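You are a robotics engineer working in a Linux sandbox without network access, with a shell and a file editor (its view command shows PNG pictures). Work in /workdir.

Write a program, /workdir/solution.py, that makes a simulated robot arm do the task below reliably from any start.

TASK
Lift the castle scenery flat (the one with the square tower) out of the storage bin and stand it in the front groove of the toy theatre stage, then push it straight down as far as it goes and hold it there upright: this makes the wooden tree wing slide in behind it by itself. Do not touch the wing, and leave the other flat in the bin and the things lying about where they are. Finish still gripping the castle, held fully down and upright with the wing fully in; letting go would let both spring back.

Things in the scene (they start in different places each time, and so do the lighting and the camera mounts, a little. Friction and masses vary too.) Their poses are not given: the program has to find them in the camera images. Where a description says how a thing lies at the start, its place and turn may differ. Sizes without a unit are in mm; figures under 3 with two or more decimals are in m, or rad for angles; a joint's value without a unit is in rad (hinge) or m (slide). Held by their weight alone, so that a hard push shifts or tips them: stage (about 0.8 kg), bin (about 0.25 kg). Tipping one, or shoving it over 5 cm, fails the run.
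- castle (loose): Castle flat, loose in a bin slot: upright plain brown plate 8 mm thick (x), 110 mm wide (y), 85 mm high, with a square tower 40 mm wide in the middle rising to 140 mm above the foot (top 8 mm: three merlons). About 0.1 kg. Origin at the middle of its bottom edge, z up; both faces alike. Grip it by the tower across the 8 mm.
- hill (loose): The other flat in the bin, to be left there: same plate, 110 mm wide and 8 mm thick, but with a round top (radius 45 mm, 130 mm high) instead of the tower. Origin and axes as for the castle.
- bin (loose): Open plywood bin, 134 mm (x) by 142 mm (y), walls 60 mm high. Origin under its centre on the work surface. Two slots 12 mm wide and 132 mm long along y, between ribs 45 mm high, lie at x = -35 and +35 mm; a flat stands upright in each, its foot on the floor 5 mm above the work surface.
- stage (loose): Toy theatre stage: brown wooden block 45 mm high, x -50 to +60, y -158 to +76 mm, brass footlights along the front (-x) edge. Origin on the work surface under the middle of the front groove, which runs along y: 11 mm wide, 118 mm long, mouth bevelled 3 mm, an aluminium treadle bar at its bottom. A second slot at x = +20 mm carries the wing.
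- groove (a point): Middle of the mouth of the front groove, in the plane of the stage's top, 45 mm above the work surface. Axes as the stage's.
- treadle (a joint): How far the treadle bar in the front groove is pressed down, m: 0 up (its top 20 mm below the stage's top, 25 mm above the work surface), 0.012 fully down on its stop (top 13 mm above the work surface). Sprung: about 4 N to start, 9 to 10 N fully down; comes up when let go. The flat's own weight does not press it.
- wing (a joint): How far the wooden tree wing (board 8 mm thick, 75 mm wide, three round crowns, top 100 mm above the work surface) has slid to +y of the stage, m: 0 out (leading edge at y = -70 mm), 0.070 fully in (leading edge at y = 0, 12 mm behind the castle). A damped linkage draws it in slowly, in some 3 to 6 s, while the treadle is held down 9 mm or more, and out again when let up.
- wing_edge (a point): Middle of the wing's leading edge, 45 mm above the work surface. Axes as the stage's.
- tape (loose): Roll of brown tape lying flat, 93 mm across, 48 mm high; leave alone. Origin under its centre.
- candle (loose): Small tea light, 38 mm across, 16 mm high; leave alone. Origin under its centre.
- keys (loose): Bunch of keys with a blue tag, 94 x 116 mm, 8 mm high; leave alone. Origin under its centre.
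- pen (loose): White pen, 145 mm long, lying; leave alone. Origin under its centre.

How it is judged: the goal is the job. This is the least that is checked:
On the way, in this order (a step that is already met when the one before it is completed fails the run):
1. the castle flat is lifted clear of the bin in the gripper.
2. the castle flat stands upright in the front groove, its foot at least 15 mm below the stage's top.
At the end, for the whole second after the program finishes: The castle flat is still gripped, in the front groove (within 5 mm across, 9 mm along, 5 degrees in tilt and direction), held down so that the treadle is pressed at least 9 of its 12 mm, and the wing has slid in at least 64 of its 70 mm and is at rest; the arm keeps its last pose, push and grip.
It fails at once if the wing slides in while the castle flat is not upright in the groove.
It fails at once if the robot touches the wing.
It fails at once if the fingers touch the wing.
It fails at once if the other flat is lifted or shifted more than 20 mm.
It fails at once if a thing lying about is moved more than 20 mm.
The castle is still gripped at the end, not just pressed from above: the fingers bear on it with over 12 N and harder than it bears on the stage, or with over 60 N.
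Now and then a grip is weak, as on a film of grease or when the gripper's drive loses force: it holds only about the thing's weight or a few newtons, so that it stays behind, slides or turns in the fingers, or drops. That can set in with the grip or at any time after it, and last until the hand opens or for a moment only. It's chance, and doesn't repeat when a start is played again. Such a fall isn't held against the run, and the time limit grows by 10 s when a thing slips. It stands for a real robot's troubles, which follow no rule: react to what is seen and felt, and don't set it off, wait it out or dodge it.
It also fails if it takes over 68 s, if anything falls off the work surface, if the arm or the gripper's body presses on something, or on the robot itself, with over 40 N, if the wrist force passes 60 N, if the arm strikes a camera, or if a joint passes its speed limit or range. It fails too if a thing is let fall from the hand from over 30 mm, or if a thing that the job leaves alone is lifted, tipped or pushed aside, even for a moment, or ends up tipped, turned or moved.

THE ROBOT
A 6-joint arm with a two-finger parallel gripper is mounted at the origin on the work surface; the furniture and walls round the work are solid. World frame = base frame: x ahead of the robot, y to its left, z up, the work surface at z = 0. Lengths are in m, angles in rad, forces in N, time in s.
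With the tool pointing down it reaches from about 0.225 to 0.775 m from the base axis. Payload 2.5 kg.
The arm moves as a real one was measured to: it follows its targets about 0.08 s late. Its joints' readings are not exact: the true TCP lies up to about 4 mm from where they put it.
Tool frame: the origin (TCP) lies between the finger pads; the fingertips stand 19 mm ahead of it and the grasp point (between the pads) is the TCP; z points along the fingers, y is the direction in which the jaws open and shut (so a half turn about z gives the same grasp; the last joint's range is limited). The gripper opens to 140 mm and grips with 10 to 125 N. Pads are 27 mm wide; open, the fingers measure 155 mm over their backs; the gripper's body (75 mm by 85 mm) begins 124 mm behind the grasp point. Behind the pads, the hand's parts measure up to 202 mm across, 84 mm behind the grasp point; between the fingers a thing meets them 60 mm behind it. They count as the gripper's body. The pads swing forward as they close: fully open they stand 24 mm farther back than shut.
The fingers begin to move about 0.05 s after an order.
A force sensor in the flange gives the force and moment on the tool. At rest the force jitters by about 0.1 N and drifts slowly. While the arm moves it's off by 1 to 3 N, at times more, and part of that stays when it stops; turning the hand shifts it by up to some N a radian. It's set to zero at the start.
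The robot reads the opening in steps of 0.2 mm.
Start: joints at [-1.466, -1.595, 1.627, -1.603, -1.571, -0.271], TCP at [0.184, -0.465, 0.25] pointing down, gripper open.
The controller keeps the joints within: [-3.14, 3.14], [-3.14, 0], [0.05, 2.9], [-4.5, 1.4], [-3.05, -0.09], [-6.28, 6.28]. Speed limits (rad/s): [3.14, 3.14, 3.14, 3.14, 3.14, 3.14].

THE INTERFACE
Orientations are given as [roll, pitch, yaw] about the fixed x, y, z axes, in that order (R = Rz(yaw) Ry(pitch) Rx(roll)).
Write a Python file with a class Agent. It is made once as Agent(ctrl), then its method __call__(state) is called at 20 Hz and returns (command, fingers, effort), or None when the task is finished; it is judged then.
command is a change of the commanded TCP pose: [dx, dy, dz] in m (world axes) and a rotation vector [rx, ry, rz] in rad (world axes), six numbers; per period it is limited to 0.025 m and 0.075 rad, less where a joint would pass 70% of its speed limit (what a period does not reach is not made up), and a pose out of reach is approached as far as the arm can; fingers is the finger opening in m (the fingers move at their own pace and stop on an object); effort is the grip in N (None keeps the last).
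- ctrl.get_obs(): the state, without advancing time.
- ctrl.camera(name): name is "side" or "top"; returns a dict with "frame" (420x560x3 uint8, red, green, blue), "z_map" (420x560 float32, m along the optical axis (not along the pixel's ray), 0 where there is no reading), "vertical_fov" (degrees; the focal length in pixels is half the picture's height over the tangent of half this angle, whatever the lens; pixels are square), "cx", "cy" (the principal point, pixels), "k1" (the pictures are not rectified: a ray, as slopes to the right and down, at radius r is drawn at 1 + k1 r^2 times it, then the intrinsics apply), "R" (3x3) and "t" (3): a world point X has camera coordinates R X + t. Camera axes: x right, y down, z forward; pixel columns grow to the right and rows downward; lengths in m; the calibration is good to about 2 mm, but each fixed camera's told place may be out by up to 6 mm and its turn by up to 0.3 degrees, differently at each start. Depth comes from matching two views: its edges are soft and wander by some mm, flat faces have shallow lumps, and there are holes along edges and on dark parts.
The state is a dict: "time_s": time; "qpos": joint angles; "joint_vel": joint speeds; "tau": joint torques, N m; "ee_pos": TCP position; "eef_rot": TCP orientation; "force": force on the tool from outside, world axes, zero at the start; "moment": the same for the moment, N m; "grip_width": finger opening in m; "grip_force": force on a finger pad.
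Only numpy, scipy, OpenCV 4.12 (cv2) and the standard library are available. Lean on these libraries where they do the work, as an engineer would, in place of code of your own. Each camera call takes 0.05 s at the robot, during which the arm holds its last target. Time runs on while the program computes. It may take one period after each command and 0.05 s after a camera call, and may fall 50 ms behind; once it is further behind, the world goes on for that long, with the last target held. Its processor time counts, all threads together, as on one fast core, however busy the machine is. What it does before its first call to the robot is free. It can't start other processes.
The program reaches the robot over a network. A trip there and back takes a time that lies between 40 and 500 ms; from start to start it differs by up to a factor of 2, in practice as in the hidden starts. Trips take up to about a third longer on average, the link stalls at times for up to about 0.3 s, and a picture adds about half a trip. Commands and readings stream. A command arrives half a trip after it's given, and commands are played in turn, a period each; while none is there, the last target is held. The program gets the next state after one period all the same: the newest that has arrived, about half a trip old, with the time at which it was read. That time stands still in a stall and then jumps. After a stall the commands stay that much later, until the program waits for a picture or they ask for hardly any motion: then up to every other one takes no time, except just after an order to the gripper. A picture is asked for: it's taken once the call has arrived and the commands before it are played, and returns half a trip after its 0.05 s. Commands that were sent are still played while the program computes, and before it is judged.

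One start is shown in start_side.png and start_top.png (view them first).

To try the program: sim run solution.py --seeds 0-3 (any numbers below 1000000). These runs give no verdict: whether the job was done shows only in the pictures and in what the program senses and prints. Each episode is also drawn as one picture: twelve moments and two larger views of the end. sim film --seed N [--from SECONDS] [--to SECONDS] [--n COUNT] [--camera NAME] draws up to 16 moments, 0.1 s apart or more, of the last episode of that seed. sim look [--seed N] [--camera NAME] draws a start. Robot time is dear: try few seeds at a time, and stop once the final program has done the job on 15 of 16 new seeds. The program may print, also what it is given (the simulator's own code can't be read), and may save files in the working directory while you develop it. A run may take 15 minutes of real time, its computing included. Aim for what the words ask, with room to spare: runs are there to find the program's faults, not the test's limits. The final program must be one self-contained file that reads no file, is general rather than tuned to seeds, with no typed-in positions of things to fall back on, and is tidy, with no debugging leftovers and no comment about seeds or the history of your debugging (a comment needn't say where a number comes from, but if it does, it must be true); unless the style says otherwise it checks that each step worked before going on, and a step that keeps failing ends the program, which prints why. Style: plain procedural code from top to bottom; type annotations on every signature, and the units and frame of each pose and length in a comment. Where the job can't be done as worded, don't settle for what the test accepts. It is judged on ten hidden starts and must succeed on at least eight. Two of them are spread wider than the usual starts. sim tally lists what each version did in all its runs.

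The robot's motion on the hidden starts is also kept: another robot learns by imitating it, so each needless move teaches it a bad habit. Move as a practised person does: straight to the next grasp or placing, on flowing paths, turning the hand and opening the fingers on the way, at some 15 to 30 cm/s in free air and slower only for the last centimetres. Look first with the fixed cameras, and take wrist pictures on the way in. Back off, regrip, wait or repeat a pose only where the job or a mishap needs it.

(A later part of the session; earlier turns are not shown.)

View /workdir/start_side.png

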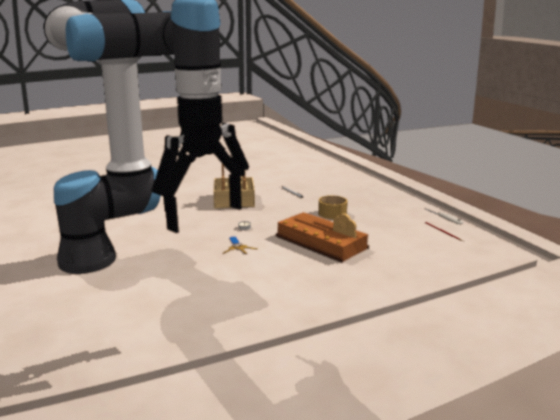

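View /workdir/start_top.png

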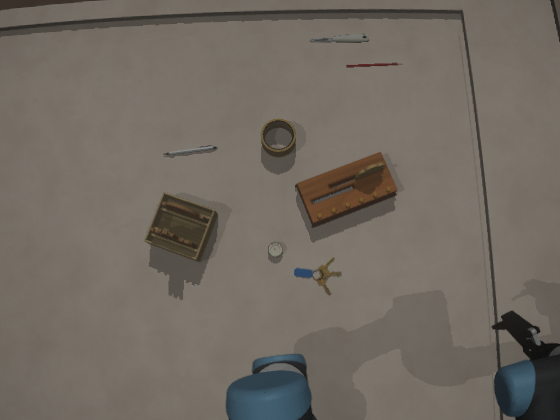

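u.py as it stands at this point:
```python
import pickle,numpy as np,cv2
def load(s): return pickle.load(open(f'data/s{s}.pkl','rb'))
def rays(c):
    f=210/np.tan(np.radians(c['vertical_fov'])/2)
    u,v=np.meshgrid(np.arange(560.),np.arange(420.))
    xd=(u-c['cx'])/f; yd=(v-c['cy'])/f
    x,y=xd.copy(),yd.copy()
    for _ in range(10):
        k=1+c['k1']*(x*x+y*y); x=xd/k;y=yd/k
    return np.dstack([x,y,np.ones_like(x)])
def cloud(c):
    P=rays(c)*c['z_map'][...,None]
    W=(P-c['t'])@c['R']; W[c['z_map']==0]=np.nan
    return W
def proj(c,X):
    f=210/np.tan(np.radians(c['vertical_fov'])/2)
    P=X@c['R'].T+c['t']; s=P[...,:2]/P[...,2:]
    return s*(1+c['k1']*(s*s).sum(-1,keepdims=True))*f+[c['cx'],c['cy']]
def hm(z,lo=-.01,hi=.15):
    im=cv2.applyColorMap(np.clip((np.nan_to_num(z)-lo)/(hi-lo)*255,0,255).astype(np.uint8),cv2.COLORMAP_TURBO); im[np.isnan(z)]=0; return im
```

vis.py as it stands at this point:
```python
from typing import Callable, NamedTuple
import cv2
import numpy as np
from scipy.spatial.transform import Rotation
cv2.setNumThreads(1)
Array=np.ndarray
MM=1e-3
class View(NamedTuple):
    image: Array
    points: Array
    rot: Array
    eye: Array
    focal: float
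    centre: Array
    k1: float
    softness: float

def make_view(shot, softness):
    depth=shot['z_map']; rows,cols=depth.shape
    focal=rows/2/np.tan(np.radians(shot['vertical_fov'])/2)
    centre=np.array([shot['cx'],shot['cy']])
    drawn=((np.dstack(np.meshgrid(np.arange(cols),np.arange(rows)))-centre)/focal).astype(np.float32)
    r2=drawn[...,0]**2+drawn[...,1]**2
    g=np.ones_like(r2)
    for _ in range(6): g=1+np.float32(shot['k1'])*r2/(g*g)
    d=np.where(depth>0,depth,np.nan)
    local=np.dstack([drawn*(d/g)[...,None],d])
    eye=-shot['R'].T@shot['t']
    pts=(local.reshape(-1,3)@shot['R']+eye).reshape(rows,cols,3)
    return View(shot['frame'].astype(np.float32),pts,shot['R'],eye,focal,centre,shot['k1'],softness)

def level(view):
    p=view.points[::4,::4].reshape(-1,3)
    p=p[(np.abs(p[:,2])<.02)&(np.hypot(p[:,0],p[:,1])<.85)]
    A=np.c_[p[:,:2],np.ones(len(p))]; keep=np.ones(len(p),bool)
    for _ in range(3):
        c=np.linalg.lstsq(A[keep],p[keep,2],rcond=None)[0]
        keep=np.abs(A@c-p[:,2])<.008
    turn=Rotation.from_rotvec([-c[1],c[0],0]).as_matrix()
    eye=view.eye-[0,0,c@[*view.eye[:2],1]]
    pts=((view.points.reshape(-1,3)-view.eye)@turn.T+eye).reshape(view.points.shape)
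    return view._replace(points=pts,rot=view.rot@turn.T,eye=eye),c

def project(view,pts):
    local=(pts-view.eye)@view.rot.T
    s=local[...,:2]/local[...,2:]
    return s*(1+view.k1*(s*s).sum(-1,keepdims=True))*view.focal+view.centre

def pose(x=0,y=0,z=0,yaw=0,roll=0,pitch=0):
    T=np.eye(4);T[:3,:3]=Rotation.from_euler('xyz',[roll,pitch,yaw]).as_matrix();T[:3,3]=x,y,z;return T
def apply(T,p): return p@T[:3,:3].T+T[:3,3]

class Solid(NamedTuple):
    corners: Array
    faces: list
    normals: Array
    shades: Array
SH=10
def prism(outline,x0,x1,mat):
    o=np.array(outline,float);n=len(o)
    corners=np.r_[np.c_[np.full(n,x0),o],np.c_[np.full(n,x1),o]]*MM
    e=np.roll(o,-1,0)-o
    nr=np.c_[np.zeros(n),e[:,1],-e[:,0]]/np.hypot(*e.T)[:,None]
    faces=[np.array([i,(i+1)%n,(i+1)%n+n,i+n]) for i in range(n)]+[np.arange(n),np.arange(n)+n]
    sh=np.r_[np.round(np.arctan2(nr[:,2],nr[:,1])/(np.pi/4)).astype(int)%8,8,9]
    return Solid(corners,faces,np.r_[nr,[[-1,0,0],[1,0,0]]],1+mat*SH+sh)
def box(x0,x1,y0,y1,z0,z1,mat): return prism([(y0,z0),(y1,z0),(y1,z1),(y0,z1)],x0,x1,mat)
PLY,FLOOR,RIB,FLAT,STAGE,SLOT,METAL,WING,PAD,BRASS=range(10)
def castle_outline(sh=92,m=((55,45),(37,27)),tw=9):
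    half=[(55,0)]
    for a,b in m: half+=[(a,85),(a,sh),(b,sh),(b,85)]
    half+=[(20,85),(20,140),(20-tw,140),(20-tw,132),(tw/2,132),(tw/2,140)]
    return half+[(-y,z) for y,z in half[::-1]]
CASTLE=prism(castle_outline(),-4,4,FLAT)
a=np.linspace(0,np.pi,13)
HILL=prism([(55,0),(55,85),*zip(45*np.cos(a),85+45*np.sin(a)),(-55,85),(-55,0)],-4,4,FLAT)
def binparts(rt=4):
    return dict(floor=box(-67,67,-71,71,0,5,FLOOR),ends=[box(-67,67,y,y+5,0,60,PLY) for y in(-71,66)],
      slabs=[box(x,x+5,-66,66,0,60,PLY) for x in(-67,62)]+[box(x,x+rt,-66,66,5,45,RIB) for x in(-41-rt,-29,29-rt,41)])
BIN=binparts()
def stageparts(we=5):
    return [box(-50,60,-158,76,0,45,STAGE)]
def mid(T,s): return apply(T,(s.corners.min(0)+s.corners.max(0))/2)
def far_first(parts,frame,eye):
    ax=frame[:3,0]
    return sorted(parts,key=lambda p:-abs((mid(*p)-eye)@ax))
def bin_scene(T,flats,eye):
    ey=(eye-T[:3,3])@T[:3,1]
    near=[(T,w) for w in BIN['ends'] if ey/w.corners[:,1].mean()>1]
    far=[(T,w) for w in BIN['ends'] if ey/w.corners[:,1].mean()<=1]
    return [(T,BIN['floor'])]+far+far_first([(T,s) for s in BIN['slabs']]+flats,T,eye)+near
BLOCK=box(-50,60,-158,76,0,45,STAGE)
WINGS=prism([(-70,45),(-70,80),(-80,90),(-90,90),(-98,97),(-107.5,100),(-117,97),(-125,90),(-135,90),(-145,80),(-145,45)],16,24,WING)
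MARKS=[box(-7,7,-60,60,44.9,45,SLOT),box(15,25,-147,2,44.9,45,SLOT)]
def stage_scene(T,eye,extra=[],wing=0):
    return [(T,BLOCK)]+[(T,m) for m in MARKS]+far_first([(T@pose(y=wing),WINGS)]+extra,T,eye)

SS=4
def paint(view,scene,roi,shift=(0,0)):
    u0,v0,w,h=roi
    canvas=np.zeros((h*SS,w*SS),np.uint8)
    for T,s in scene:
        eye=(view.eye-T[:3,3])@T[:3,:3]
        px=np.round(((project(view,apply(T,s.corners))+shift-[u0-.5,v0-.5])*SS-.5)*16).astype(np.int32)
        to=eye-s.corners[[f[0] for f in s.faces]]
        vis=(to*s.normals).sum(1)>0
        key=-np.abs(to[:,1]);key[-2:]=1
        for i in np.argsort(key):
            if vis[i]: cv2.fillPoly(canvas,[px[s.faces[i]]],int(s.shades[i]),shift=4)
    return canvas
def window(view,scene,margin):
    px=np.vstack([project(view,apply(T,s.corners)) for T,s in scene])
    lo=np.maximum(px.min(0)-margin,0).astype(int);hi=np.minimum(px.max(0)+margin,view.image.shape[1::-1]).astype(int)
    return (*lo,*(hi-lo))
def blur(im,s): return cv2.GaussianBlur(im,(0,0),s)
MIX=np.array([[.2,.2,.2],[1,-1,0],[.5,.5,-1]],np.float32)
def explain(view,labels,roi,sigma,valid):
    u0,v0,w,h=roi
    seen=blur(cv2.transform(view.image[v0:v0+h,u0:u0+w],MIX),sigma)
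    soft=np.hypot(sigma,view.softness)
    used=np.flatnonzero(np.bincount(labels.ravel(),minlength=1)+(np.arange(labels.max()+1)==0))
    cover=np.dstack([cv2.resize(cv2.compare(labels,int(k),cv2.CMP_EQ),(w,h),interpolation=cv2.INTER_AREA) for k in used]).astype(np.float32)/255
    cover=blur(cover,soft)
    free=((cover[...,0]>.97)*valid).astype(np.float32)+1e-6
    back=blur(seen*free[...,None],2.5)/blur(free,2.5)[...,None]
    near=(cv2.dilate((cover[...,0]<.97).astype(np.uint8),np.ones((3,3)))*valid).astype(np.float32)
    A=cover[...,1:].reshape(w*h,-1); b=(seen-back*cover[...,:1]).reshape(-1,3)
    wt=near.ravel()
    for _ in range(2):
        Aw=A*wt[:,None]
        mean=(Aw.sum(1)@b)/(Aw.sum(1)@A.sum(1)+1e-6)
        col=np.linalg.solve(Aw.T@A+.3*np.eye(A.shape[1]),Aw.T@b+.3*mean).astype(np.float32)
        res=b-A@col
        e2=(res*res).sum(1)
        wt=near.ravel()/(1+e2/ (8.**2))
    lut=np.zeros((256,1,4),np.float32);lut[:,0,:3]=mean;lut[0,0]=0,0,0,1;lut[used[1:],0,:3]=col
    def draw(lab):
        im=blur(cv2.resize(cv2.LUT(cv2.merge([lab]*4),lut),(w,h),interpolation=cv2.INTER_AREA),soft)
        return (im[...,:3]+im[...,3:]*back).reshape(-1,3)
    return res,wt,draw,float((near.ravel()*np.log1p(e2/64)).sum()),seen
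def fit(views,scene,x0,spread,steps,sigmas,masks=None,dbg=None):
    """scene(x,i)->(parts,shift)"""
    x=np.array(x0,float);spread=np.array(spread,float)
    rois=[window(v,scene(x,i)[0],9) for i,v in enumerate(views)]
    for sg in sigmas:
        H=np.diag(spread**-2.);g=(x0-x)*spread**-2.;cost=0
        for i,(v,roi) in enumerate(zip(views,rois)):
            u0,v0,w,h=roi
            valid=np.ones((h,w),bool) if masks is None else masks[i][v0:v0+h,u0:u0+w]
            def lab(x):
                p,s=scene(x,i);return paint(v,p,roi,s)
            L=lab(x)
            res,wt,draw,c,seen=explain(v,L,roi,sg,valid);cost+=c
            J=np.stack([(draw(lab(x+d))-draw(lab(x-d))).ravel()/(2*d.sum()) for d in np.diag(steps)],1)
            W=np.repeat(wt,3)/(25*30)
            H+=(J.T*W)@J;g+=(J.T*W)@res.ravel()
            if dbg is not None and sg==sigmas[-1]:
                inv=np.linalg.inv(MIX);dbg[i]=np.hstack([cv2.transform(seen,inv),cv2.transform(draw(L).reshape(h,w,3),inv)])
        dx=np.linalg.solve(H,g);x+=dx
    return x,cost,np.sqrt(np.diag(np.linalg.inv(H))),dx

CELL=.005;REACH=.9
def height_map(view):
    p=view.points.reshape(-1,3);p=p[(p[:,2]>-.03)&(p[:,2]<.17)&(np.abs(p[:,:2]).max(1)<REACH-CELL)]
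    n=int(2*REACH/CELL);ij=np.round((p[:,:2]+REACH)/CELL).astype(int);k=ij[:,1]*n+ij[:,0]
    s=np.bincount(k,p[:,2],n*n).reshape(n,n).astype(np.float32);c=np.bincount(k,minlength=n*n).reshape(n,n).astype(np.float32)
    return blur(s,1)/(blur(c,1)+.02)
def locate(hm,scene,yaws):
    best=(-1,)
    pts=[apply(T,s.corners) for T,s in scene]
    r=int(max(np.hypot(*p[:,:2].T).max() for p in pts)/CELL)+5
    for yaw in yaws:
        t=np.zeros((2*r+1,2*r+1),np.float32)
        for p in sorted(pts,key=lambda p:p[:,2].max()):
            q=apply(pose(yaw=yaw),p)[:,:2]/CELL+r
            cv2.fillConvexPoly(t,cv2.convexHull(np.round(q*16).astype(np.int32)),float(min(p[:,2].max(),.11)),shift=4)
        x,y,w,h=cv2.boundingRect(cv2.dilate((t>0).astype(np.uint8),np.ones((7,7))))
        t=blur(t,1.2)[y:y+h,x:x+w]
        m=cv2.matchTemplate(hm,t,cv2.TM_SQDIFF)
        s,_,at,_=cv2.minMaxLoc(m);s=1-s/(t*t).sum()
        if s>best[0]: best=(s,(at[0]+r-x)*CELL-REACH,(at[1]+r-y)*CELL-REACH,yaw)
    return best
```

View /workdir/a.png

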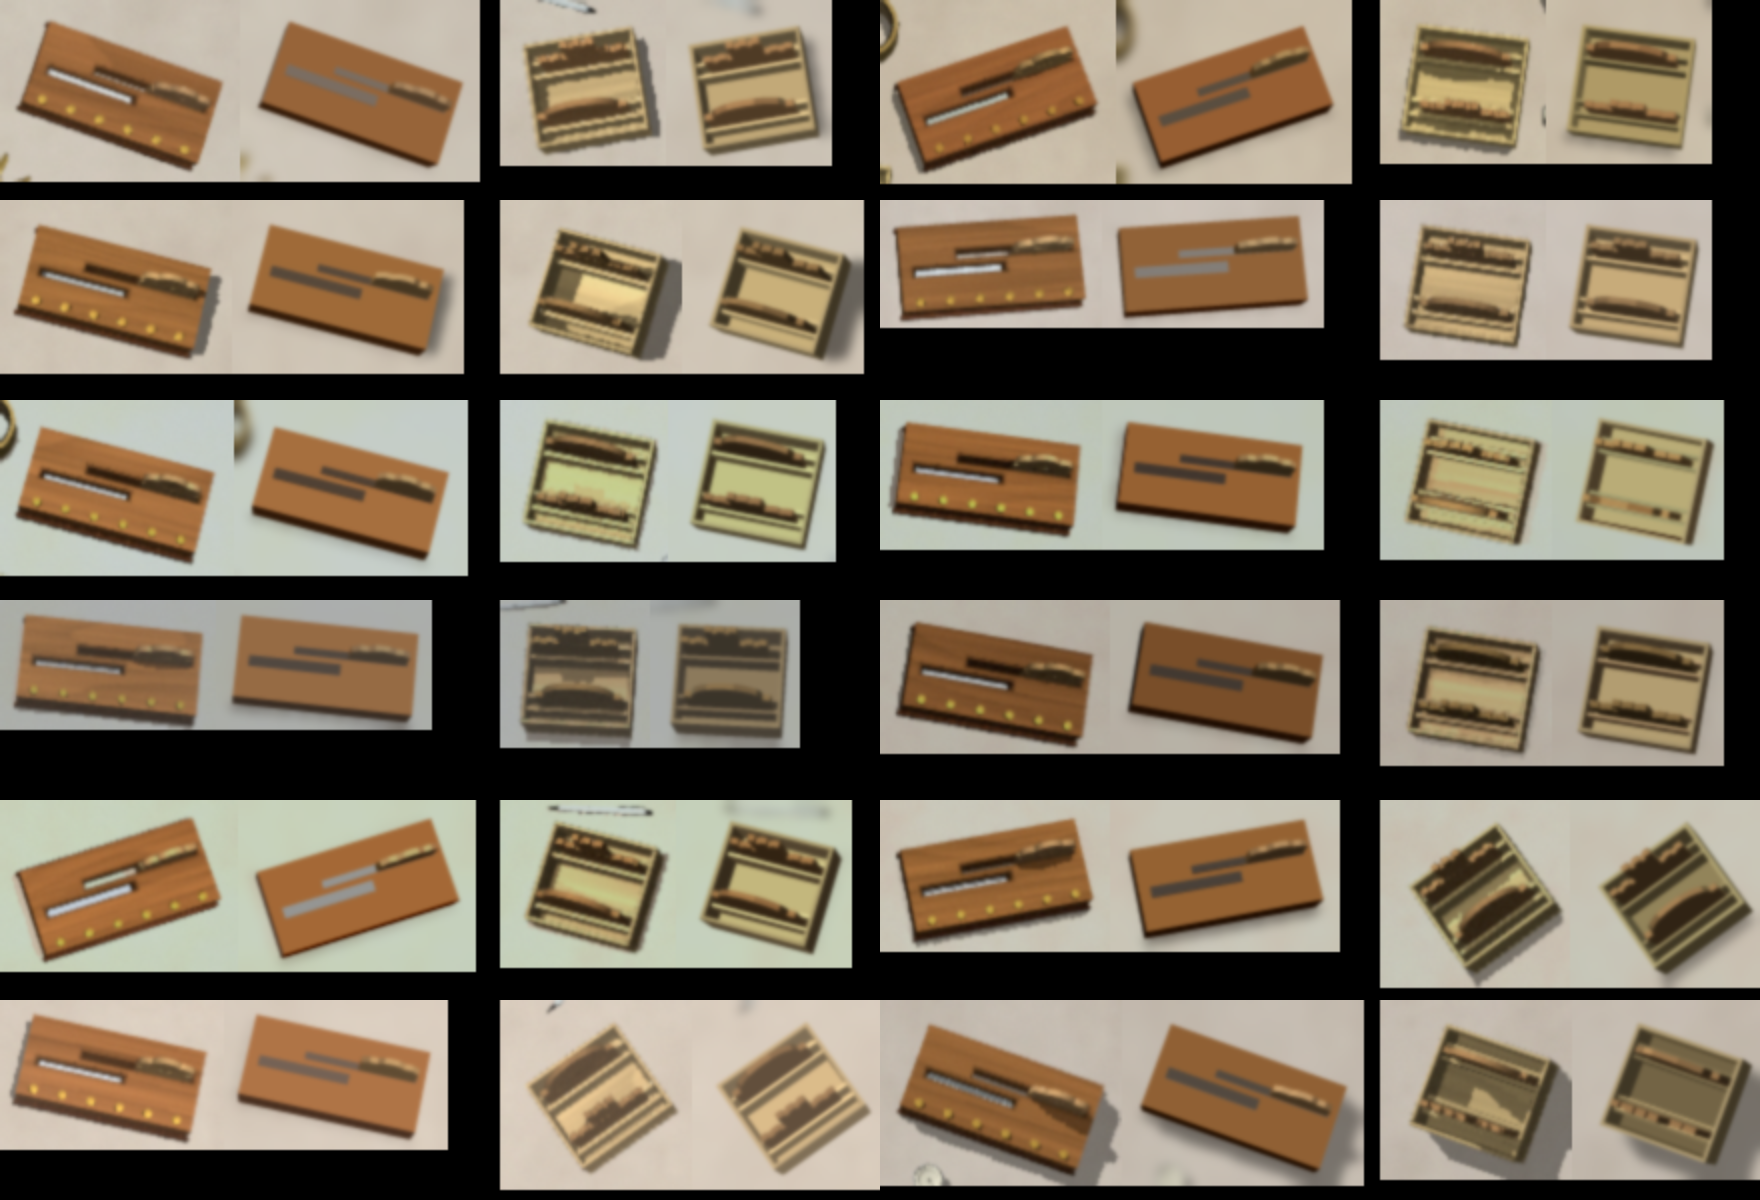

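```bash
cd /workdir; cat > t2.py <<'E'
from vis import *
from u import load
import pickle
R=pickle.load(open('R.pkl','rb'))
def samp(v,T,P):
    px=project(v,apply(T,P)).astype(np.float32);return cv2.remap(v.image,px[...,0],px[...,1],cv2.INTER_CUBIC)
def grid(im,a0,b0):
    im=np.clip(im,0,255).astype(np.uint8)[...,::-1].copy()
    for a in range(-200,200,10):
        c=int((a-a0)*4); cv2.line(im,(c,0),(c,14 if a%50==0 else 6),(255,0,0)); r=int((b0-a)*4); cv2.line(im,(0,r),(14 if a%50==0 else 6,r),(255,0,0))
    return im
A=[];B=[];C=[];Wg=[];Sd=[]
for s in range(12):
    top,_=level(make_view(load(s)['top'],.4));sx,sg,b=R[s]
    y,x=np.meshgrid(np.arange(-170,90,.25),np.arange(75,-75,-.25))
    A.append(samp(top,pose(sx[0],sx[1],0,sx[2]),np.dstack([x,y,0*x+45])*MM))
    y,x=np.meshgrid(np.arange(-80,80,.25),np.arange(75,-75,-.25))
    T=pose(b[0],b[1],0,b[2]);B.append(samp(top,T,np.dstack([x,y,0*x+45])*MM))
    y,x=np.meshgrid(np.arange(-70,70,.25),np.arange(15,-15,-.25))
    C.append(samp(top,T@pose(sg*.035,b[3],.005),np.dstack([x,y,0*x+91])*MM))
    Wg.append(samp(top,T@pose(sg*.035,b[3],.005),np.dstack([x,y,0*x+140])*MM))
o=np.zeros((1100,1700,3),np.uint8)
o[:600,:1040]=grid(np.mean(A,0)*1.8,-170,75);o[:600,1050:1690]=grid(np.mean(B,0)*1.8,-80,75)
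o[610:730,:560]=grid(np.mean(C,0)*2,-70,15);o[740:860,:560]=grid(np.mean(Wg,0)*2,-70,15)
for i,s in enumerate((1,9,0)):
    f=load(s)['side'];v=make_view(f,1);u,w=project(v,apply(pose(*R[s][0][:2],0,R[s][0][2]),np.array([0,-.04,.04]))).astype(int)
    o[650:1010,570+i*370:930+i*370]=cv2.resize(f['frame'][w-50:w+50,u-50:u+50,::-1],(360,360),interpolation=cv2.INTER_CUBIC)
cv2.imwrite('a.png',o)
E
python3 t2.py
```

View /workdir/a.png

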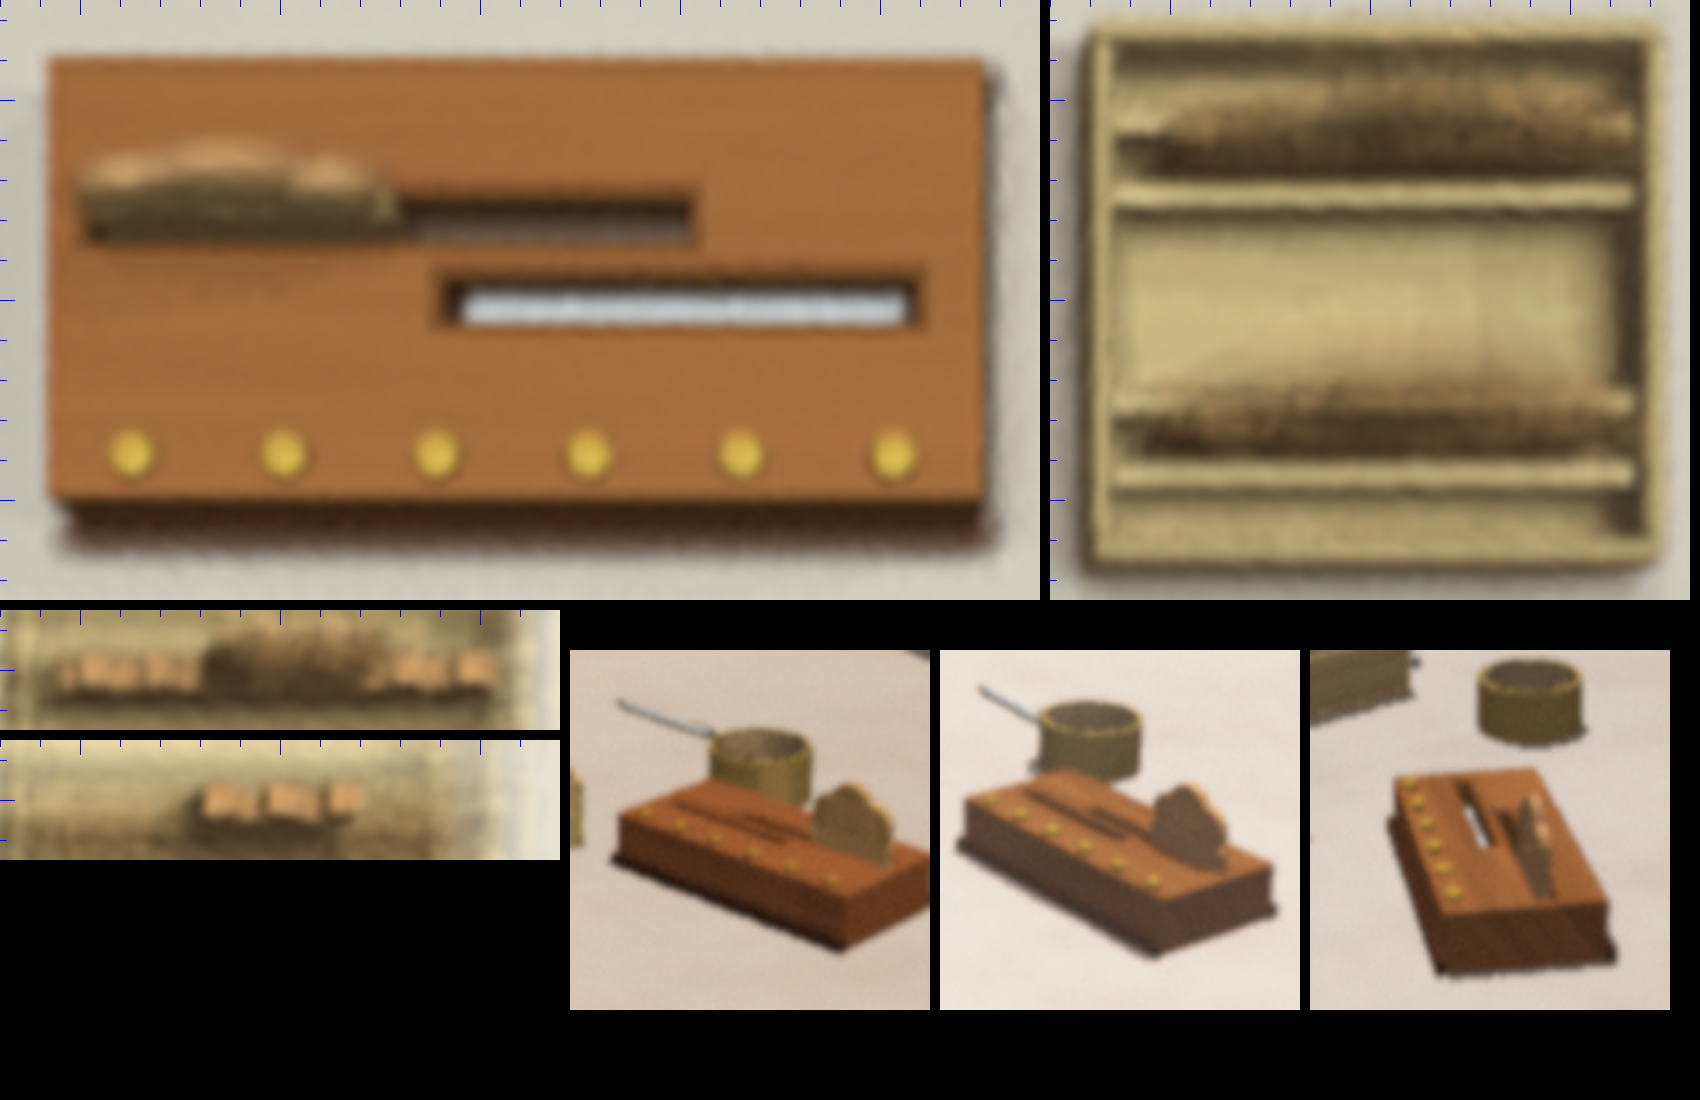

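```bash
cd /workdir; python3 - <<'E'
s=open('vis.py').read()
s=s.replace("def binparts(rt=4)","def binparts(rt=5)")
s+='''
import pickle,os,time
def tool(x,y,z,yaw): return pose(x,y,z,yaw-np.pi/2,np.pi)
def route(start,legs,ease):
    r0=Rotation.from_matrix(start[:3,:3]);K=[np.r_[start[:3,3],0,0,0]];t=[0]
    for T,v in legs:
        K.append(np.r_[T[:3,3],(Rotation.from_matrix(T[:3,:3])*r0.inv()).as_rotvec()]);d=K[-1]-K[-2]
        t.append(t[-1]+max(np.linalg.norm(d[:3])/v,np.linalg.norm(d[3:])/1.,1e-3))
    n=int(ease/.05);tt=np.arange(-n+2,np.ceil(t[-1]/.05)+n)*.05;w=np.hanning(n+2)[1:-1]
    P=np.stack([np.convolve(np.interp(tt,t,k),w/w.sum(),'valid') for k in np.array(K).T],1)
    out=[]
    for p in P:
        T=np.eye(4);T[:3,3]=p[:3];T[:3,:3]=(Rotation.from_rotvec(p[3:])*r0).as_matrix();out.append(T)
    return out
class Agent:
    def __init__(s,c): s.c=c;s.g=s.job();s.L=[];s.P={};s.f=.14;s.e=70;s.tag=''
    def __call__(s,st):
        s.st=st
        if not s.L: s.T=pose(*st['ee_pos'],st['eef_rot'][2],*st['eef_rot'][:2])
        T=next(s.g,None)
        if T is None:
            pickle.dump((s.L,s.P),open('/workdir/data/probe.pkl','wb'));return None
        d=np.r_[T[:3,3]-s.T[:3,3],Rotation.from_matrix(T[:3,:3]@s.T[:3,:3].T).as_rotvec()];s.T=T
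        s.L.append((s.tag,st,T,s.f));return d,s.f,s.e
    def snap(s,n): s.P[n]=dict(top=s.c.camera('top'),side=s.c.camera('side'),st=s.c.get_obs(),T=s.T)
    def job(s):
        s.snap('start');I=np.eye(4)
        top,c=level(make_view(s.P['start']['top'],.4));hm=height_map(top)
        b=locate(hm,bin_scene(I,[(pose(x,0,.005),HILL) for x in(-.035,.035)],top.eye),np.radians(np.arange(-90,90,10)))
        g=locate(hm,stage_scene(I,top.eye),np.radians(np.arange(-180,180,10)))
        sx=fit([top],lambda x,i:(stage_scene(pose(x[0],x[1],0,x[2]),top.eye),(0,0)),g[1:],[.02,.02,.2],[.001,.001,.01],[2,2,1.5,1,.7,.7])[0]
        r=[]
        for sg in(-1,1):
            def sc(x,i):
                T=pose(x[0],x[1],0,x[2]);return bin_scene(T,[(T@pose(sg*.035,x[3],.005),CASTLE),(T@pose(-sg*.035,x[4],.005),HILL)],top.eye),(0,0)
            x,cost,sd,dx=fit([top],sc,[*b[1:],0,0],[.02,.02,.2,.008,.008],[.001,.001,.015,.001,.001],[2,2,1.5,1,1,.7,.7,.7]);r.append((cost,sg,x))
        _,sg,x=min(r,key=lambda a:a[0]);C=pose(x[0],x[1],0,x[2])@pose(sg*.035,x[3],.005)
        cx,cy=C[:2,3];s.f=.04;s.tag='reach'
        yield from route(s.T,[(tool(cx,cy,.215,x[2]),.3),(tool(cx,cy,.18,x[2]),.15)],.6)
        s.snap('hover');s.tag='down'
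        yield from route(s.T,[(tool(cx,cy,.125,x[2]),.12)],.4)
        s.f=0;s.tag='close'
        for _ in range(20): yield s.T
        s.snap('grip');s.tag='carry'
        yield from route(s.T,[(tool(cx,cy,.27,x[2]),.15),(tool(*sx[:2],.27,sx[2]),.25),(tool(*sx[:2],.2,sx[2]),.15)],.5)
        s.snap('over');s.tag='enter'
        yield from route(s.T,[(tool(*sx[:2],.172,sx[2]),.1)],.3)
        for _ in range(4): yield s.T
        f0=s.st['force'].copy();s.tag='press'
        while s.T[2,3]>.126 and np.linalg.norm(s.st['force']-f0)<16: yield pose(z=-.0005)@s.T
        s.tag='hold'
        for k in range(5):
            for _ in range(16): yield s.T
            s.snap('hold%d'%k)
'''
open('probe.py','w').write(s)
E
sim run probe.py --seeds 3; mv data/probe.pkl data/p3.pkl
cat > lg.py <<'E'
import pickle,sys,numpy as np
np.set_printoptions(precision=1,suppress=True,linewidth=200,floatmode='fixed')
L=pickle.load(open(sys.argv[1],'rb'))[0]
for i,(tag,st,T,f) in enumerate(L):
    if (tag in sys.argv[3:] or not sys.argv[3:]) and i%int(sys.argv[2])==0: print(i,tag,'%.2f'%st['time_s'],T[:3,3]*1e3,(st['ee_pos']-T[:3,3])*1e3,'F',st['force'],'M',st['moment']*100,'w %.1f g %.1f'%(st['grip_width']*1e3,st['grip_force']))
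E
python3 lg.py data/p3.pkl 2
```

```text
seed 3: ran (19.77 s, 0.49 s of it while the program computed)
  peaks (forces smoothed over 0.04 s; joint_speed as a share of its limit): {'wrist_N': 44.9, 'joint_speed': 0.31}
seed 3 drawn, picture: /workdir/pics/film_15_3.png
1 run
0 reach 0.00 [ 183.6 -465.0  250.2] [-0.1 -0.1  0.0] F [0.0 0.0 0.0] M [-0.6  0.1  0.5] w 140.1 g 0.0
2 reach 0.98 [ 185.2 -462.6  250.0] [-1.7 -2.5  0.2] F [-0.1 -0.3 -0.1] M [0.9 0.1 0.3] w 140.1 g 0.0
4 reach 1.07 [ 191.0 -454.3  249.5] [ -7.4 -10.8   0.7] F [-0.2 -0.5 -0.2] M [-2.4  0.4  1.1] w 134.1 g 0.0
6 reach 1.18 [ 202.2 -437.9  248.5] [-17.8 -25.9   1.5] F [-0.3 -0.8 -0.8] M [-9.9  5.4  0.3] w 109.2 g 0.0
8 reach 1.27 [ 217.5 -415.6  247.2] [-30.3 -44.0   2.6] F [-1.1 -1.1 -0.9] M [-17.6  11.8  -0.1] w 84.4 g 0.0
10 reach 1.36 [ 234.4 -391.0  245.7] [-41.8 -60.8   3.6] F [-1.3 -2.8  0.1] M [-20.6  13.8  -0.8] w 63.5 g 0.0
12 reach 1.47 [ 251.4 -366.3  244.2] [-45.8 -66.8   3.9] F [-0.2 -1.6 -0.7] M [-12.5   8.4  -0.2] w 40.5 g 0.0
14 reach 1.57 [ 268.3 -341.6  242.7] [-45.6 -66.6   4.0] F [-1.1 -1.2 -0.0] M [-3.5  3.2 -0.4] w 40.0 g 0.0
16 reach 1.68 [ 285.3 -316.9  241.1] [-45.6 -66.7   4.1] F [ 0.4 -0.9 -0.0] M [-0.1  0.3  0.1] w 40.0 g 0.0
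18 reach 1.77 [ 302.3 -292.2  239.6] [-47.0 -68.8   4.2] F [ 0.3 -1.1  0.6] M [-1.9  0.3 -0.5] w 40.0 g 0.0
20 reach 1.88 [ 319.2 -267.5  238.1] [-44.2 -64.7   4.0] F [-0.4 -1.6 -2.6] M [0.2 1.2 0.1] w 40.0 g 0.0
22 reach 1.98 [ 336.2 -242.8  236.6] [-45.6 -66.8   4.1] F [ 0.4 -1.6 -0.1] M [-0.0  0.4  0.1] w 40.0 g 0.0
24 reach 2.08 [ 353.1 -218.1  235.1] [-44.2 -64.7   4.0] F [-1.0 -0.2 -0.1] M [-0.9 -0.4 -0.0] w 40.0 g 0.0
26 reach 2.17 [ 370.1 -193.4  233.6] [-45.6 -66.8   4.1] F [-0.7  0.0 -1.7] M [-0.7 -0.1 -1.1] w 40.0 g 0.0
28 reach 2.28 [ 387.1 -168.7  232.1] [-44.2 -64.7   4.0] F [ 0.8 -0.5 -0.3] M [-1.8  0.4  0.1] w 40.0 g 0.0
30 reach 2.38 [ 404.0 -144.0  230.6] [-45.6 -66.8   4.1] F [-0.1 -0.6  0.1] M [-2.1 -0.2  0.1] w 40.0 g 0.0
32 reach 2.47 [ 421.0 -119.3  229.1] [-47.0 -68.9   4.2] F [-0.2 -0.9 -0.3] M [-1.1  0.1  0.3] w 40.0 g 0.0
34 reach 2.58 [438.0 -94.6 227.6] [-45.6 -66.8   4.1] F [-0.3 -0.9 -1.5] M [-1.0 -0.7  0.2] w 40.0 g 0.0
36 reach 2.67 [454.9 -69.9 226.1] [-45.6 -66.8   4.1] F [ 0.4 -0.2 -2.3] M [-1.7  1.2 -0.6] w 40.0 g 0.0
38 reach 2.77 [471.9 -45.2 224.5] [-45.7 -66.8   4.1] F [ 1.1 -1.5 -0.1] M [-1.4 -0.2  1.0] w 40.0 g 0.0
40 reach 2.88 [488.8 -20.5 223.0] [-45.7 -66.8   4.1] F [ 0.1 -2.2 -1.2] M [-2.1 -0.1  0.7] w 40.0 g 0.0
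42 reach 2.97 [505.8   4.2 221.5] [-47.1 -68.9   4.3] F [ 0.8 -1.7 -1.8] M [-2.0 -0.1 -0.7] w 40.0 g 0.0
44 reach 3.07 [522.8  28.9 220.0] [-47.1 -68.9   4.3] F [-0.9 -2.0  0.2] M [-1.3  0.4  0.3] w 40.0 g 0.0
46 reach 3.17 [539.7  53.5 218.5] [-45.7 -66.8   4.2] F [-0.1  0.7 -1.4] M [-1.3 -0.4  0.7] w 40.0 g 0.0
48 reach 3.28 [555.8  76.9 216.3] [-43.3 -63.4   4.8] F [ 1.6 -1.2 -0.7] M [-2.5 -1.8  0.6] w 40.0 g 0.0
50 reach 3.38 [568.5  95.5 211.4] [-40.6 -59.4   8.3] F [-0.3 -1.5 -0.8] M [-1.8 -1.0  0.0] w 40.0 g 0.0
52 reach 3.48 [576.1 106.5 202.8] [-31.4 -46.0  15.2] F [ 0.7 -0.2  0.3] M [ 2.0 -4.9  0.9] w 40.0 g 0.0
54 reach 3.56 [578.8 110.5 192.4] [-21.3 -31.3  23.2] F [0.0 0.5 0.2] M [ 11.1 -10.1  -0.0] w 40.0 g 0.0
56 reach 3.67 [579.2 111.1 184.5] [ -8.9 -13.2  25.1] F [ 0.9 -0.2  0.2] M [ 16.5 -11.3   0.0] w 40.0 g 0.0
58 reach 3.77 [579.2 111.1 180.8] [-2.3 -3.2 18.7] F [ 1.2 -0.5 -0.1] M [ 8.9 -9.7  0.6] w 40.0 g 0.0
60 reach 3.88 [579.2 111.1 180.0] [-0.4 -0.3  9.8] F [ 0.3 -0.6 -1.4] M [ 3.0 -5.0  0.9] w 40.0 g 0.0
62 down 3.97 [579.2 111.1 179.8] [-0.2  0.0  3.6] F [ 0.4 -0.3 -0.8] M [-0.7 -2.1  1.2] w 40.0 g 0.0
64 down 4.56 [579.2 111.1 177.4] [-0.0  0.0  2.6] F [-0.1 -0.9 -0.3] M [-1.7 -1.3  0.4] w 40.0 g 0.0
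66 down 4.66 [579.2 111.1 170.1] [0.0 0.0 9.8] F [-0.1 -0.9 -0.0] M [-2.5 -0.9  1.1] w 40.0 g 0.0
68 down 4.76 [579.2 111.1 159.0] [ 0.1 -0.0 20.1] F [-0.2 -0.5 -0.1] M [-2.9 -0.9 -0.5] w 40.0 g 0.0
70 down 4.86 [579.2 111.1 147.0] [ 0.1 -0.0 27.9] F [ 0.3 -0.4  0.3] M [-2.6 -1.4  0.8] w 40.0 g 0.0
72 down 4.95 [579.2 111.1 135.7] [ 0.2 -0.0 31.2] F [-0.9 -0.9 -0.3] M [-3.0 -1.2  0.3] w 40.0 g 0.0
74 down 5.06 [579.2 111.1 128.1] [ 0.1  0.0 26.4] F [ 1.2 -1.3 -0.2] M [-2.6 -2.7  1.3] w 40.0 g 0.0
76 down 5.15 [579.2 111.1 125.3] [ 0.0  0.0 18.3] F [ 0.5 -1.1 -0.8] M [-2.1 -0.5  0.6] w 40.0 g 0.0
78 down 5.27 [579.2 111.1 125.0] [-0.1  0.0  6.8] F [ 0.8 -1.0 -1.8] M [-1.8 -2.1 -0.7] w 40.0 g 0.0
80 close 5.36 [579.2 111.1 125.0] [-0.2 -0.0  1.7] F [ 0.7 -1.1 -0.9] M [-2.3 -0.8  0.7] w 40.0 g 0.0
82 close 5.43 [579.2 111.1 125.0] [-0.1  0.0  0.2] F [ 0.4 -1.2 -0.5] M [-2.1 -1.3  0.8] w 40.0 g 0.0
84 close 5.56 [579.2 111.1 125.0] [-0.0  0.0 -0.0] F [ 0.7 -1.1 -0.5] M [-2.7 -1.7 -0.2] w 28.1 g 0.0
86 close 5.67 [579.2 111.1 125.0] [-0.1  0.0  0.2] F [-1.7 -1.0  0.8] M [ 3.9 46.2  0.5] w 5.5 g 68.4
88 close 5.77 [579.2 111.1 125.0] [0.0 0.0 0.2] F [-0.4 -0.7  2.7] M [ 6.1 44.7  2.2] w 5.5 g 68.8
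90 close 5.85 [579.2 111.1 125.0] [0.0 0.0 0.2] F [-0.1 -0.7  2.2] M [ 6.0 44.0  2.0] w 5.5 g 68.8
92 close 5.95 [579.2 111.1 125.0] [0.0 0.0 0.2] F [-0.1 -0.9  2.5] M [ 5.6 44.1  1.1] w 5.5 g 68.8
94 close 6.05 [579.2 111.1 125.0] [0.0 0.0 0.2] F [-0.2 -0.9  2.6] M [ 5.4 43.5  1.2] w 5.5 g 68.8
96 close 6.16 [579.2 111.1 125.0] [0.0 0.0 0.2] F [ 0.0 -1.0  2.4] M [ 5.4 43.4  0.7] w 5.5 g 68.8
98 close 6.25 [579.2 111.1 125.0] [0.0 0.0 0.2] F [-0.4 -1.2  2.6] M [ 5.1 44.3  0.8] w 5.5 g 68.8
100 carry 6.82 [579.2 111.1 125.6] [ 0.0  0.0 -0.4] F [-0.2 -1.0  2.8] M [ 5.8 44.4  1.7] w 5.5 g 68.8
102 carry 6.92 [579.2 111.1 129.3] [ 0.0  0.0 -4.1] F [-0.1 -0.9  2.5] M [ 6.1 43.8  0.5] w 5.5 g 68.8
104 carry 7.03 [579.2 111.1 138.2] [ -0.1   0.0 -12.9] F [ 0.7 -1.3 -1.8] M [-2.7  0.8  0.9] w 5.5 g 68.8
106 carry 7.14 [579.2 111.1 151.4] [ -0.2   0.0 -24.1] F [ 0.8 -1.1 -3.2] M [-2.8 -2.5  0.4] w 5.5 g 68.8
108 carry 7.21 [579.2 111.1 166.3] [ -0.3  -0.0 -35.3] F [ 1.0 -0.5 -2.9] M [-1.3 -2.3  1.3] w 5.5 g 68.8
110 carry 7.32 [579.2 111.1 181.3] [ -0.2  -0.0 -39.5] F [-0.3 -1.1 -2.9] M [-2.1 -0.2  0.6] w 5.5 g 68.8
112 carry 7.44 [579.2 111.1 196.2] [ -0.1  -0.0 -37.0] F [-0.5 -1.2 -1.8] M [-3.1  5.8 -0.3] w 5.5 g 68.8
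114 carry 7.53 [579.2 111.1 211.2] [ -0.1   0.0 -43.6] F [ 1.5 -1.4 -4.1] M [-2.8  1.0  1.6] w 5.5 g 68.8
116 carry 7.64 [579.2 111.1 226.2] [ -0.1   0.0 -44.5] F [ 0.2 -1.2 -2.2] M [-2.9 -3.4 -0.1] w 5.5 g 68.8
118 carry 7.74 [579.2 110.9 241.2] [ -0.0   0.1 -44.3] F [-0.0 -1.6 -2.3] M [-2.1 -0.6  0.2] w 5.5 g 68.8
120 carry 7.83 [578.9 108.6 254.8] [  0.3   2.4 -44.1] F [ 0.9 -1.9 -2.1] M [-1.7 -1.1  1.1] w 5.5 g 68.8
122 carry 7.92 [577.9  99.8 264.4] [  1.3  11.3 -41.3] F [-0.1 -1.3 -1.5] M [-1.8 -2.3  0.6] w 5.5 g 68.8
124 carry 8.03 [575.8  82.4 269.0] [  3.4  28.3 -28.4] F [ 0.3 -1.4 -1.6] M [ 1.5 -1.4  0.7] w 5.5 g 68.8
126 carry 8.11 [573.0  59.3 270.0] [  6.0  50.1 -19.1] F [ 0.6 -0.6 -0.6] M [12.2 -2.6  0.8] w 5.5 g 68.8
128 carry 8.23 [570.1  34.5 270.0] [ 7.9 65.0 -6.2] F [-0.0  0.7 -1.0] M [15.1 -2.6  0.4] w 5.5 g 68.8
130 carry 8.32 [567.1   9.7 270.0] [ 9.0 74.7 -1.7] F [ 0.6 -0.2 -1.1] M [13.5 -3.6  0.2] w 5.5 g 68.8
132 carry 8.44 [564.1 -15.1 270.0] [ 8.9 73.1 -0.2] F [ 0.6 -0.4 -1.3] M [ 0.5 -1.7 -0.2] w 5.5 g 68.8
134 carry 8.54 [561.1 -39.9 270.0] [ 8.8 73.2 -0.1] F [ 1.0 -1.1 -2.1] M [-2.4 -1.4  0.5] w 5.5 g 68.8
136 carry 8.64 [558.2 -64.8 270.0] [ 8.8 73.2 -0.1] F [ 0.1  0.0 -2.0] M [-1.7 -2.3  0.7] w 5.5 g 68.8
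138 carry 8.74 [555.2 -89.6 270.0] [ 8.8 73.2 -0.1] F [-0.1  0.1 -2.2] M [-1.8 -0.1  0.0] w 5.5 g 68.8
140 carry 8.83 [ 552.3 -113.8  269.7] [ 9.0 74.7  0.2] F [-0.6  0.1 -1.4] M [-1.6 -1.0  0.5] w 5.5 g 68.8
142 carry 8.93 [ 549.8 -134.3  267.0] [ 8.5 70.4  2.9] F [ 1.3 -1.2 -1.9] M [-1.5 -1.4  1.4] w 5.5 g 68.8
144 carry 9.03 [ 548.3 -146.9  259.7] [ 7.3 60.3 10.2] F [ 1.5 -0.0 -2.1] M [-1.0 -1.1  0.1] w 5.5 g 68.8
146 carry 9.12 [ 547.7 -151.6  247.5] [ 5.0 40.7 22.0] F [ 0.8 -1.8 -1.8] M [-9.3 -0.5 -0.2] w 5.5 g 68.8
148 carry 9.23 [ 547.7 -152.3  232.9] [ 2.4 19.1 33.8] F [ 0.4 -1.1 -1.5] M [-16.5   1.0   0.6] w 5.5 g 68.8
150 carry 9.32 [ 547.7 -152.3  218.7] [ 1.0  7.7 42.4] F [-0.4 -2.6 -1.1] M [-23.2   2.3   1.2] w 5.5 g 68.8
152 carry 9.44 [ 547.7 -152.3  207.6] [ 0.1  0.7 38.9] F [-0.5 -1.1 -1.2] M [-10.4   0.6  -0.3] w 5.5 g 68.8
154 carry 9.54 [ 547.7 -152.3  201.8] [-0.0 -0.1 30.3] F [ 0.6 -1.1 -1.1] M [-4.1 -0.2 -0.1] w 5.5 g 68.8
156 carry 9.64 [ 547.7 -152.3  200.1] [-0.1  0.0 18.0] F [-0.1  0.1 -2.3] M [-1.2 -1.4  0.9] w 5.5 g 68.8
158 enter 9.73 [ 547.7 -152.3  199.6] [-0.2  0.1  8.5] F [ 0.5 -1.3 -2.0] M [-1.7 -0.7  0.1] w 5.5 g 68.8
160 enter 10.32 [ 547.7 -152.3  194.6] [-0.1  0.0  5.3] F [ 0.1 -0.6 -1.5] M [-1.1 -0.4 -0.1] w 5.5 g 68.8
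162 enter 10.43 [ 547.7 -152.3  185.0] [-0.0  0.0 14.7] F [-0.4 -0.4 -1.2] M [-1.6  0.3  0.6] w 5.5 g 68.8
164 enter 10.54 [ 547.7 -152.3  176.1] [ 0.1 -0.0 20.1] F [ 0.4 -0.2  0.1] M [-1.2 -0.7  0.0] w 5.5 g 68.8
166 enter 10.62 [ 547.7 -152.3  172.2] [ 0.1 -0.0 17.1] F [ 0.2 -1.4 -2.6] M [-2.9 -1.2  0.8] w 5.5 g 68.8
168 enter 10.74 [ 547.7 -152.3  172.0] [-0.1  0.1  6.9] F [ 0.7 -0.5 -2.7] M [-2.8 -2.0  0.5] w 5.5 g 68.8
170 enter 10.82 [ 547.7 -152.3  172.0] [-0.2  0.1  1.8] F [-0.4 -0.2 -2.1] M [-1.6  1.2 -0.3] w 5.5 g 68.8
172 press 10.93 [ 547.7 -152.3  171.5] [-0.2  0.1  0.4] F [-0.1 -0.5 -1.4] M [-1.8 -0.4  0.2] w 5.5 g 68.8
174 press 11.03 [ 547.7 -152.3  170.5] [-0.1  0.0  1.3] F [ 0.0 -0.5 -1.3] M [-1.9 -0.8  0.3] w 5.5 g 68.8
176 press 11.08 [ 547.7 -152.3  169.5] [-0.1  0.0  2.4] F [ 0.4 -0.4 -1.5] M [-1.7 -0.0  0.3] w 5.5 g 68.8
178 press 11.22 [ 547.7 -152.3  168.5] [-0.1  0.0  2.6] F [-0.0 -0.5 -1.4] M [-1.7 -0.1  0.2] w 5.5 g 68.8
180 press 11.33 [ 547.7 -152.3  167.5] [-0.1  0.0  3.0] F [ 0.1 -0.6 -1.7] M [-1.4 -0.9 -0.4] w 5.5 g 68.8
182 press 11.43 [ 547.7 -152.3  166.5] [-0.1  0.0  3.2] F [-0.1 -0.6 -1.9] M [-1.8 -0.6  0.4] w 5.5 g 68.8
184 press 11.54 [ 547.7 -152.3  165.5] [-0.1  0.0  3.0] F [-0.2 -0.7 -1.8] M [-1.4 -0.1 -0.3] w 5.5 g 68.8
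186 press 11.62 [ 547.7 -152.3  164.5] [-0.1  0.0  3.2] F [-0.0 -0.7 -1.7] M [-1.2  0.2 -0.2] w 5.5 g 68.8
188 press 11.74 [ 547.7 -152.3  163.5] [-0.1  0.0  3.0] F [-0.0 -0.3 -2.1] M [-1.0  0.4 -0.7] w 5.5 g 68.8
190 press 11.84 [ 547.7 -152.3  162.5] [-0.1  0.0  3.0] F [-0.1 -0.4 -2.4] M [-1.6  0.1  0.0] w 5.5 g 68.8
192 press 11.93 [ 547.7 -152.3  161.5] [ 0.1 -0.1  3.4] F [-0.8 -0.2  7.5] M [26.3 59.6  0.1] w 5.5 g 69.8
194 hold 12.04 [ 547.7 -152.3  161.0] [ 0.4 -0.2  3.7] F [-3.7  1.7 19.1] M [ 98.9 153.8  -0.1] w 5.5 g 71.0
196 hold 12.14 [ 547.7 -152.3  161.0] [ 0.6 -0.2  3.6] F [-5.7  3.3 30.0] M [164.3 250.8  -2.4] w 5.5 g 71.8
198 hold 12.24 [ 547.7 -152.3  161.0] [ 0.9 -0.3  3.4] F [-8.1  4.7 40.8] M [225.6 346.3  -2.8] w 5.5 g 72.8
200 hold 12.32 [ 547.7 -152.3  161.0] [ 1.0 -0.3  3.3] F [-8.7  5.1 43.0] M [241.0 380.5  -3.3] w 5.5 g 73.0
202 hold 12.43 [ 547.7 -152.3  161.0] [ 1.0 -0.3  3.3] F [-8.8  5.2 42.6] M [241.6 379.5  -2.9] w 5.5 g 73.0
204 hold 12.53 [ 547.7 -152.3  161.0] [ 1.0 -0.3  3.3] F [-9.0  5.1 42.6] M [240.7 380.2  -3.9] w 5.5 g 73.0
206 hold 12.62 [ 547.7 -152.3  161.0] [ 1.0 -0.3  3.3] F [-9.0  4.7 42.6] M [241.1 379.3  -3.4] w 5.5 g 73.0
208 hold 12.72 [ 547.7 -152.3  161.0] [ 1.0 -0.3  3.3] F [-9.0  5.1 42.6] M [241.4 378.2  -3.4] w 5.5 g 73.0
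210 hold 12.82 [ 547.7 -152.3  161.0] [ 1.0 -0.3  3.3] F [-8.6  5.2 42.4] M [240.5 379.3  -3.7] w 5.5 g 73.0
212 hold 13.42 [ 547.7 -152.3  161.0] [ 1.0 -0.3  3.3] F [-9.0  5.1 42.5] M [240.8 379.7  -3.9] w 5.5 g 73.0
214 hold 13.53 [ 547.7 -152.3  161.0] [ 1.0 -0.3  3.3] F [-8.7  5.1 42.7] M [240.9 379.4  -4.0] w 5.5 g 73.0
216 hold 13.60 [ 547.7 -152.3  161.0] [ 1.0 -0.3  3.3] F [-8.9  5.2 42.6] M [240.6 378.6  -4.2] w 5.5 g 73.0
218 hold 13.72 [ 547.7 -152.3  161.0] [ 1.0 -0.3  3.3] F [-8.9  5.1 42.4] M [240.7 379.5  -3.3] w 5.5 g 73.0
220 hold 13.82 [ 547.7 -152.3  161.0] [ 1.0 -0.3  3.3] F [-8.7  4.9 42.8] M [240.8 379.4  -3.1] w 5.5 g 73.0
222 hold 13.92 [ 547.7 -152.3  161.0] [ 1.0 -0.3  3.3] F [-8.8  5.2 42.6] M [241.3 379.7  -3.5] w 5.5 g 73.0
224 hold 14.02 [ 547.7 -152.3  161.0] [ 1.0 -0.3  3.3] F [-8.7  5.1 42.6] M [239.8 379.2  -2.9] w 5.5 g 73.0
226 hold 14.12 [ 547.7 -152.3  161.0] [ 1.0 -0.3  3.3] F [-8.7  5.2 42.6] M [241.2 380.6  -3.1] w 5.5 g 73.0
228 hold 14.70 [ 547.7 -152.3  161.0] [ 1.0 -0.3  3.3] F [-8.9  5.2 42.7] M [240.4 379.1  -4.3] w 5.5 g 73.0
230 hold 14.78 [ 547.7 -152.3  161.0] [ 1.0 -0.3  3.3] F [-8.7  5.2 42.6] M [241.4 378.5  -3.8] w 5.5 g 73.0
232 hold 14.88 [ 547.7 -152.3  161.0] [ 1.0 -0.3  3.3] F [-9.2  5.3 42.5] M [241.1 379.1  -5.3] w 5.5 g 73.0
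234 hold 14.93 [ 547.7 -152.3  161.0] [ 1.0 -0.3  3.3] F [-8.9  5.2 42.7] M [241.0 379.8  -3.5] w 5.5 g 73.0
236 hold 14.93 [ 547.7 -152.3  161.0] [ 1.0 -0.3  3.3] F [-8.9  5.2 42.7] M [241.0 379.8  -3.5] w 5.5 g 73.0
238 hold 15.20 [ 547.7 -152.3  161.0] [ 1.0 -0.3  3.3] F [-8.7  5.0 42.5] M [241.1 378.4  -3.6] w 5.5 g 73.0
240 hold 15.28 [ 547.7 -152.3  161.0] [ 1.0 -0.3  3.3] F [-8.8  5.0 42.5] M [241.2 378.2  -3.4] w 5.5 g 73.0
242 hold 15.40 [ 547.7 -152.3  161.0] [ 1.0 -0.3  3.3] F [-9.1  5.1 42.6] M [241.7 380.2  -4.4] w 5.5 g 73.0
244 hold 15.97 [ 547.7 -152.3  161.0] [ 1.0 -0.3  3.3] F [-9.1  5.2 42.5] M [241.3 378.8  -3.9] w 5.5 g 73.0
246 hold 16.06 [ 547.7 -152.3  161.0] [ 1.0 -0.3  3.3] F [-8.8  5.0 42.6] M [240.8 379.4  -3.2] w 5.5 g 73.0
248 hold 16.16 [ 547.7 -152.3  161.0] [ 1.0 -0.3  3.3] F [-8.8  5.4 42.4] M [241.7 379.3  -3.9] w 5.5 g 73.0
250 hold 16.26 [ 547.7 -152.3  161.0] [ 1.0 -0.3  3.3] F [-8.7  5.0 42.8] M [241.5 379.8  -4.2] w 5.5 g 73.0
252 hold 16.35 [ 547.7 -152.3  161.0] [ 1.0 -0.3  3.3] F [-8.6  5.3 42.6] M [241.6 379.8  -4.1] w 5.5 g 73.0
254 hold 16.47 [ 547.7 -152.3  161.0] [ 1.0 -0.3  3.3] F [-8.9  5.3 42.8] M [241.6 380.2  -2.9] w 5.5 g 73.0
256 hold 16.56 [ 547.7 -152.3  161.0] [ 1.0 -0.3  3.3] F [-9.1  5.2 42.6] M [241.3 379.8  -3.7] w 5.5 g 73.0
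258 hold 16.66 [ 547.7 -152.3  161.0] [ 1.0 -0.3  3.3] F [-8.9  5.1 42.6] M [241.1 377.8  -4.1] w 5.5 g 73.0
260 hold 17.23 [ 547.7 -152.3  161.0] [ 1.0 -0.3  3.3] F [-8.9  5.2 42.7] M [241.4 379.4  -4.2] w 5.5 g 73.0
262 hold 17.34 [ 547.7 -152.3  161.0] [ 1.0 -0.3  3.3] F [-8.8  5.3 42.7] M [240.7 378.8  -4.8] w 5.5 g 73.0
264 hold 17.43 [ 547.7 -152.3  161.0] [ 1.0 -0.3  3.3] F [-8.9  5.1 42.8] M [240.3 379.5  -3.5] w 5.5 g 73.0
266 hold 17.55 [ 547.7 -152.3  161.0] [ 1.0 -0.3  3.3] F [-8.9  5.0 42.5] M [242.0 379.0  -3.8] w 5.5 g 73.0
268 hold 17.65 [ 547.7 -152.3  161.0] [ 1.0 -0.3  3.3] F [-8.6  5.2 42.6] M [242.4 379.8  -3.2] w 5.5 g 73.0
270 hold 17.74 [ 547.7 -152.3  161.0] [ 1.0 -0.3  3.3] F [-9.1  5.7 42.5] M [241.2 378.6  -4.4] w 5.5 g 73.0
272 hold 17.85 [ 547.7 -152.3  161.0] [ 1.0 -0.3  3.3] F [-8.7  5.3 42.9] M [241.7 379.0  -3.6] w 5.5 g 73.0
```

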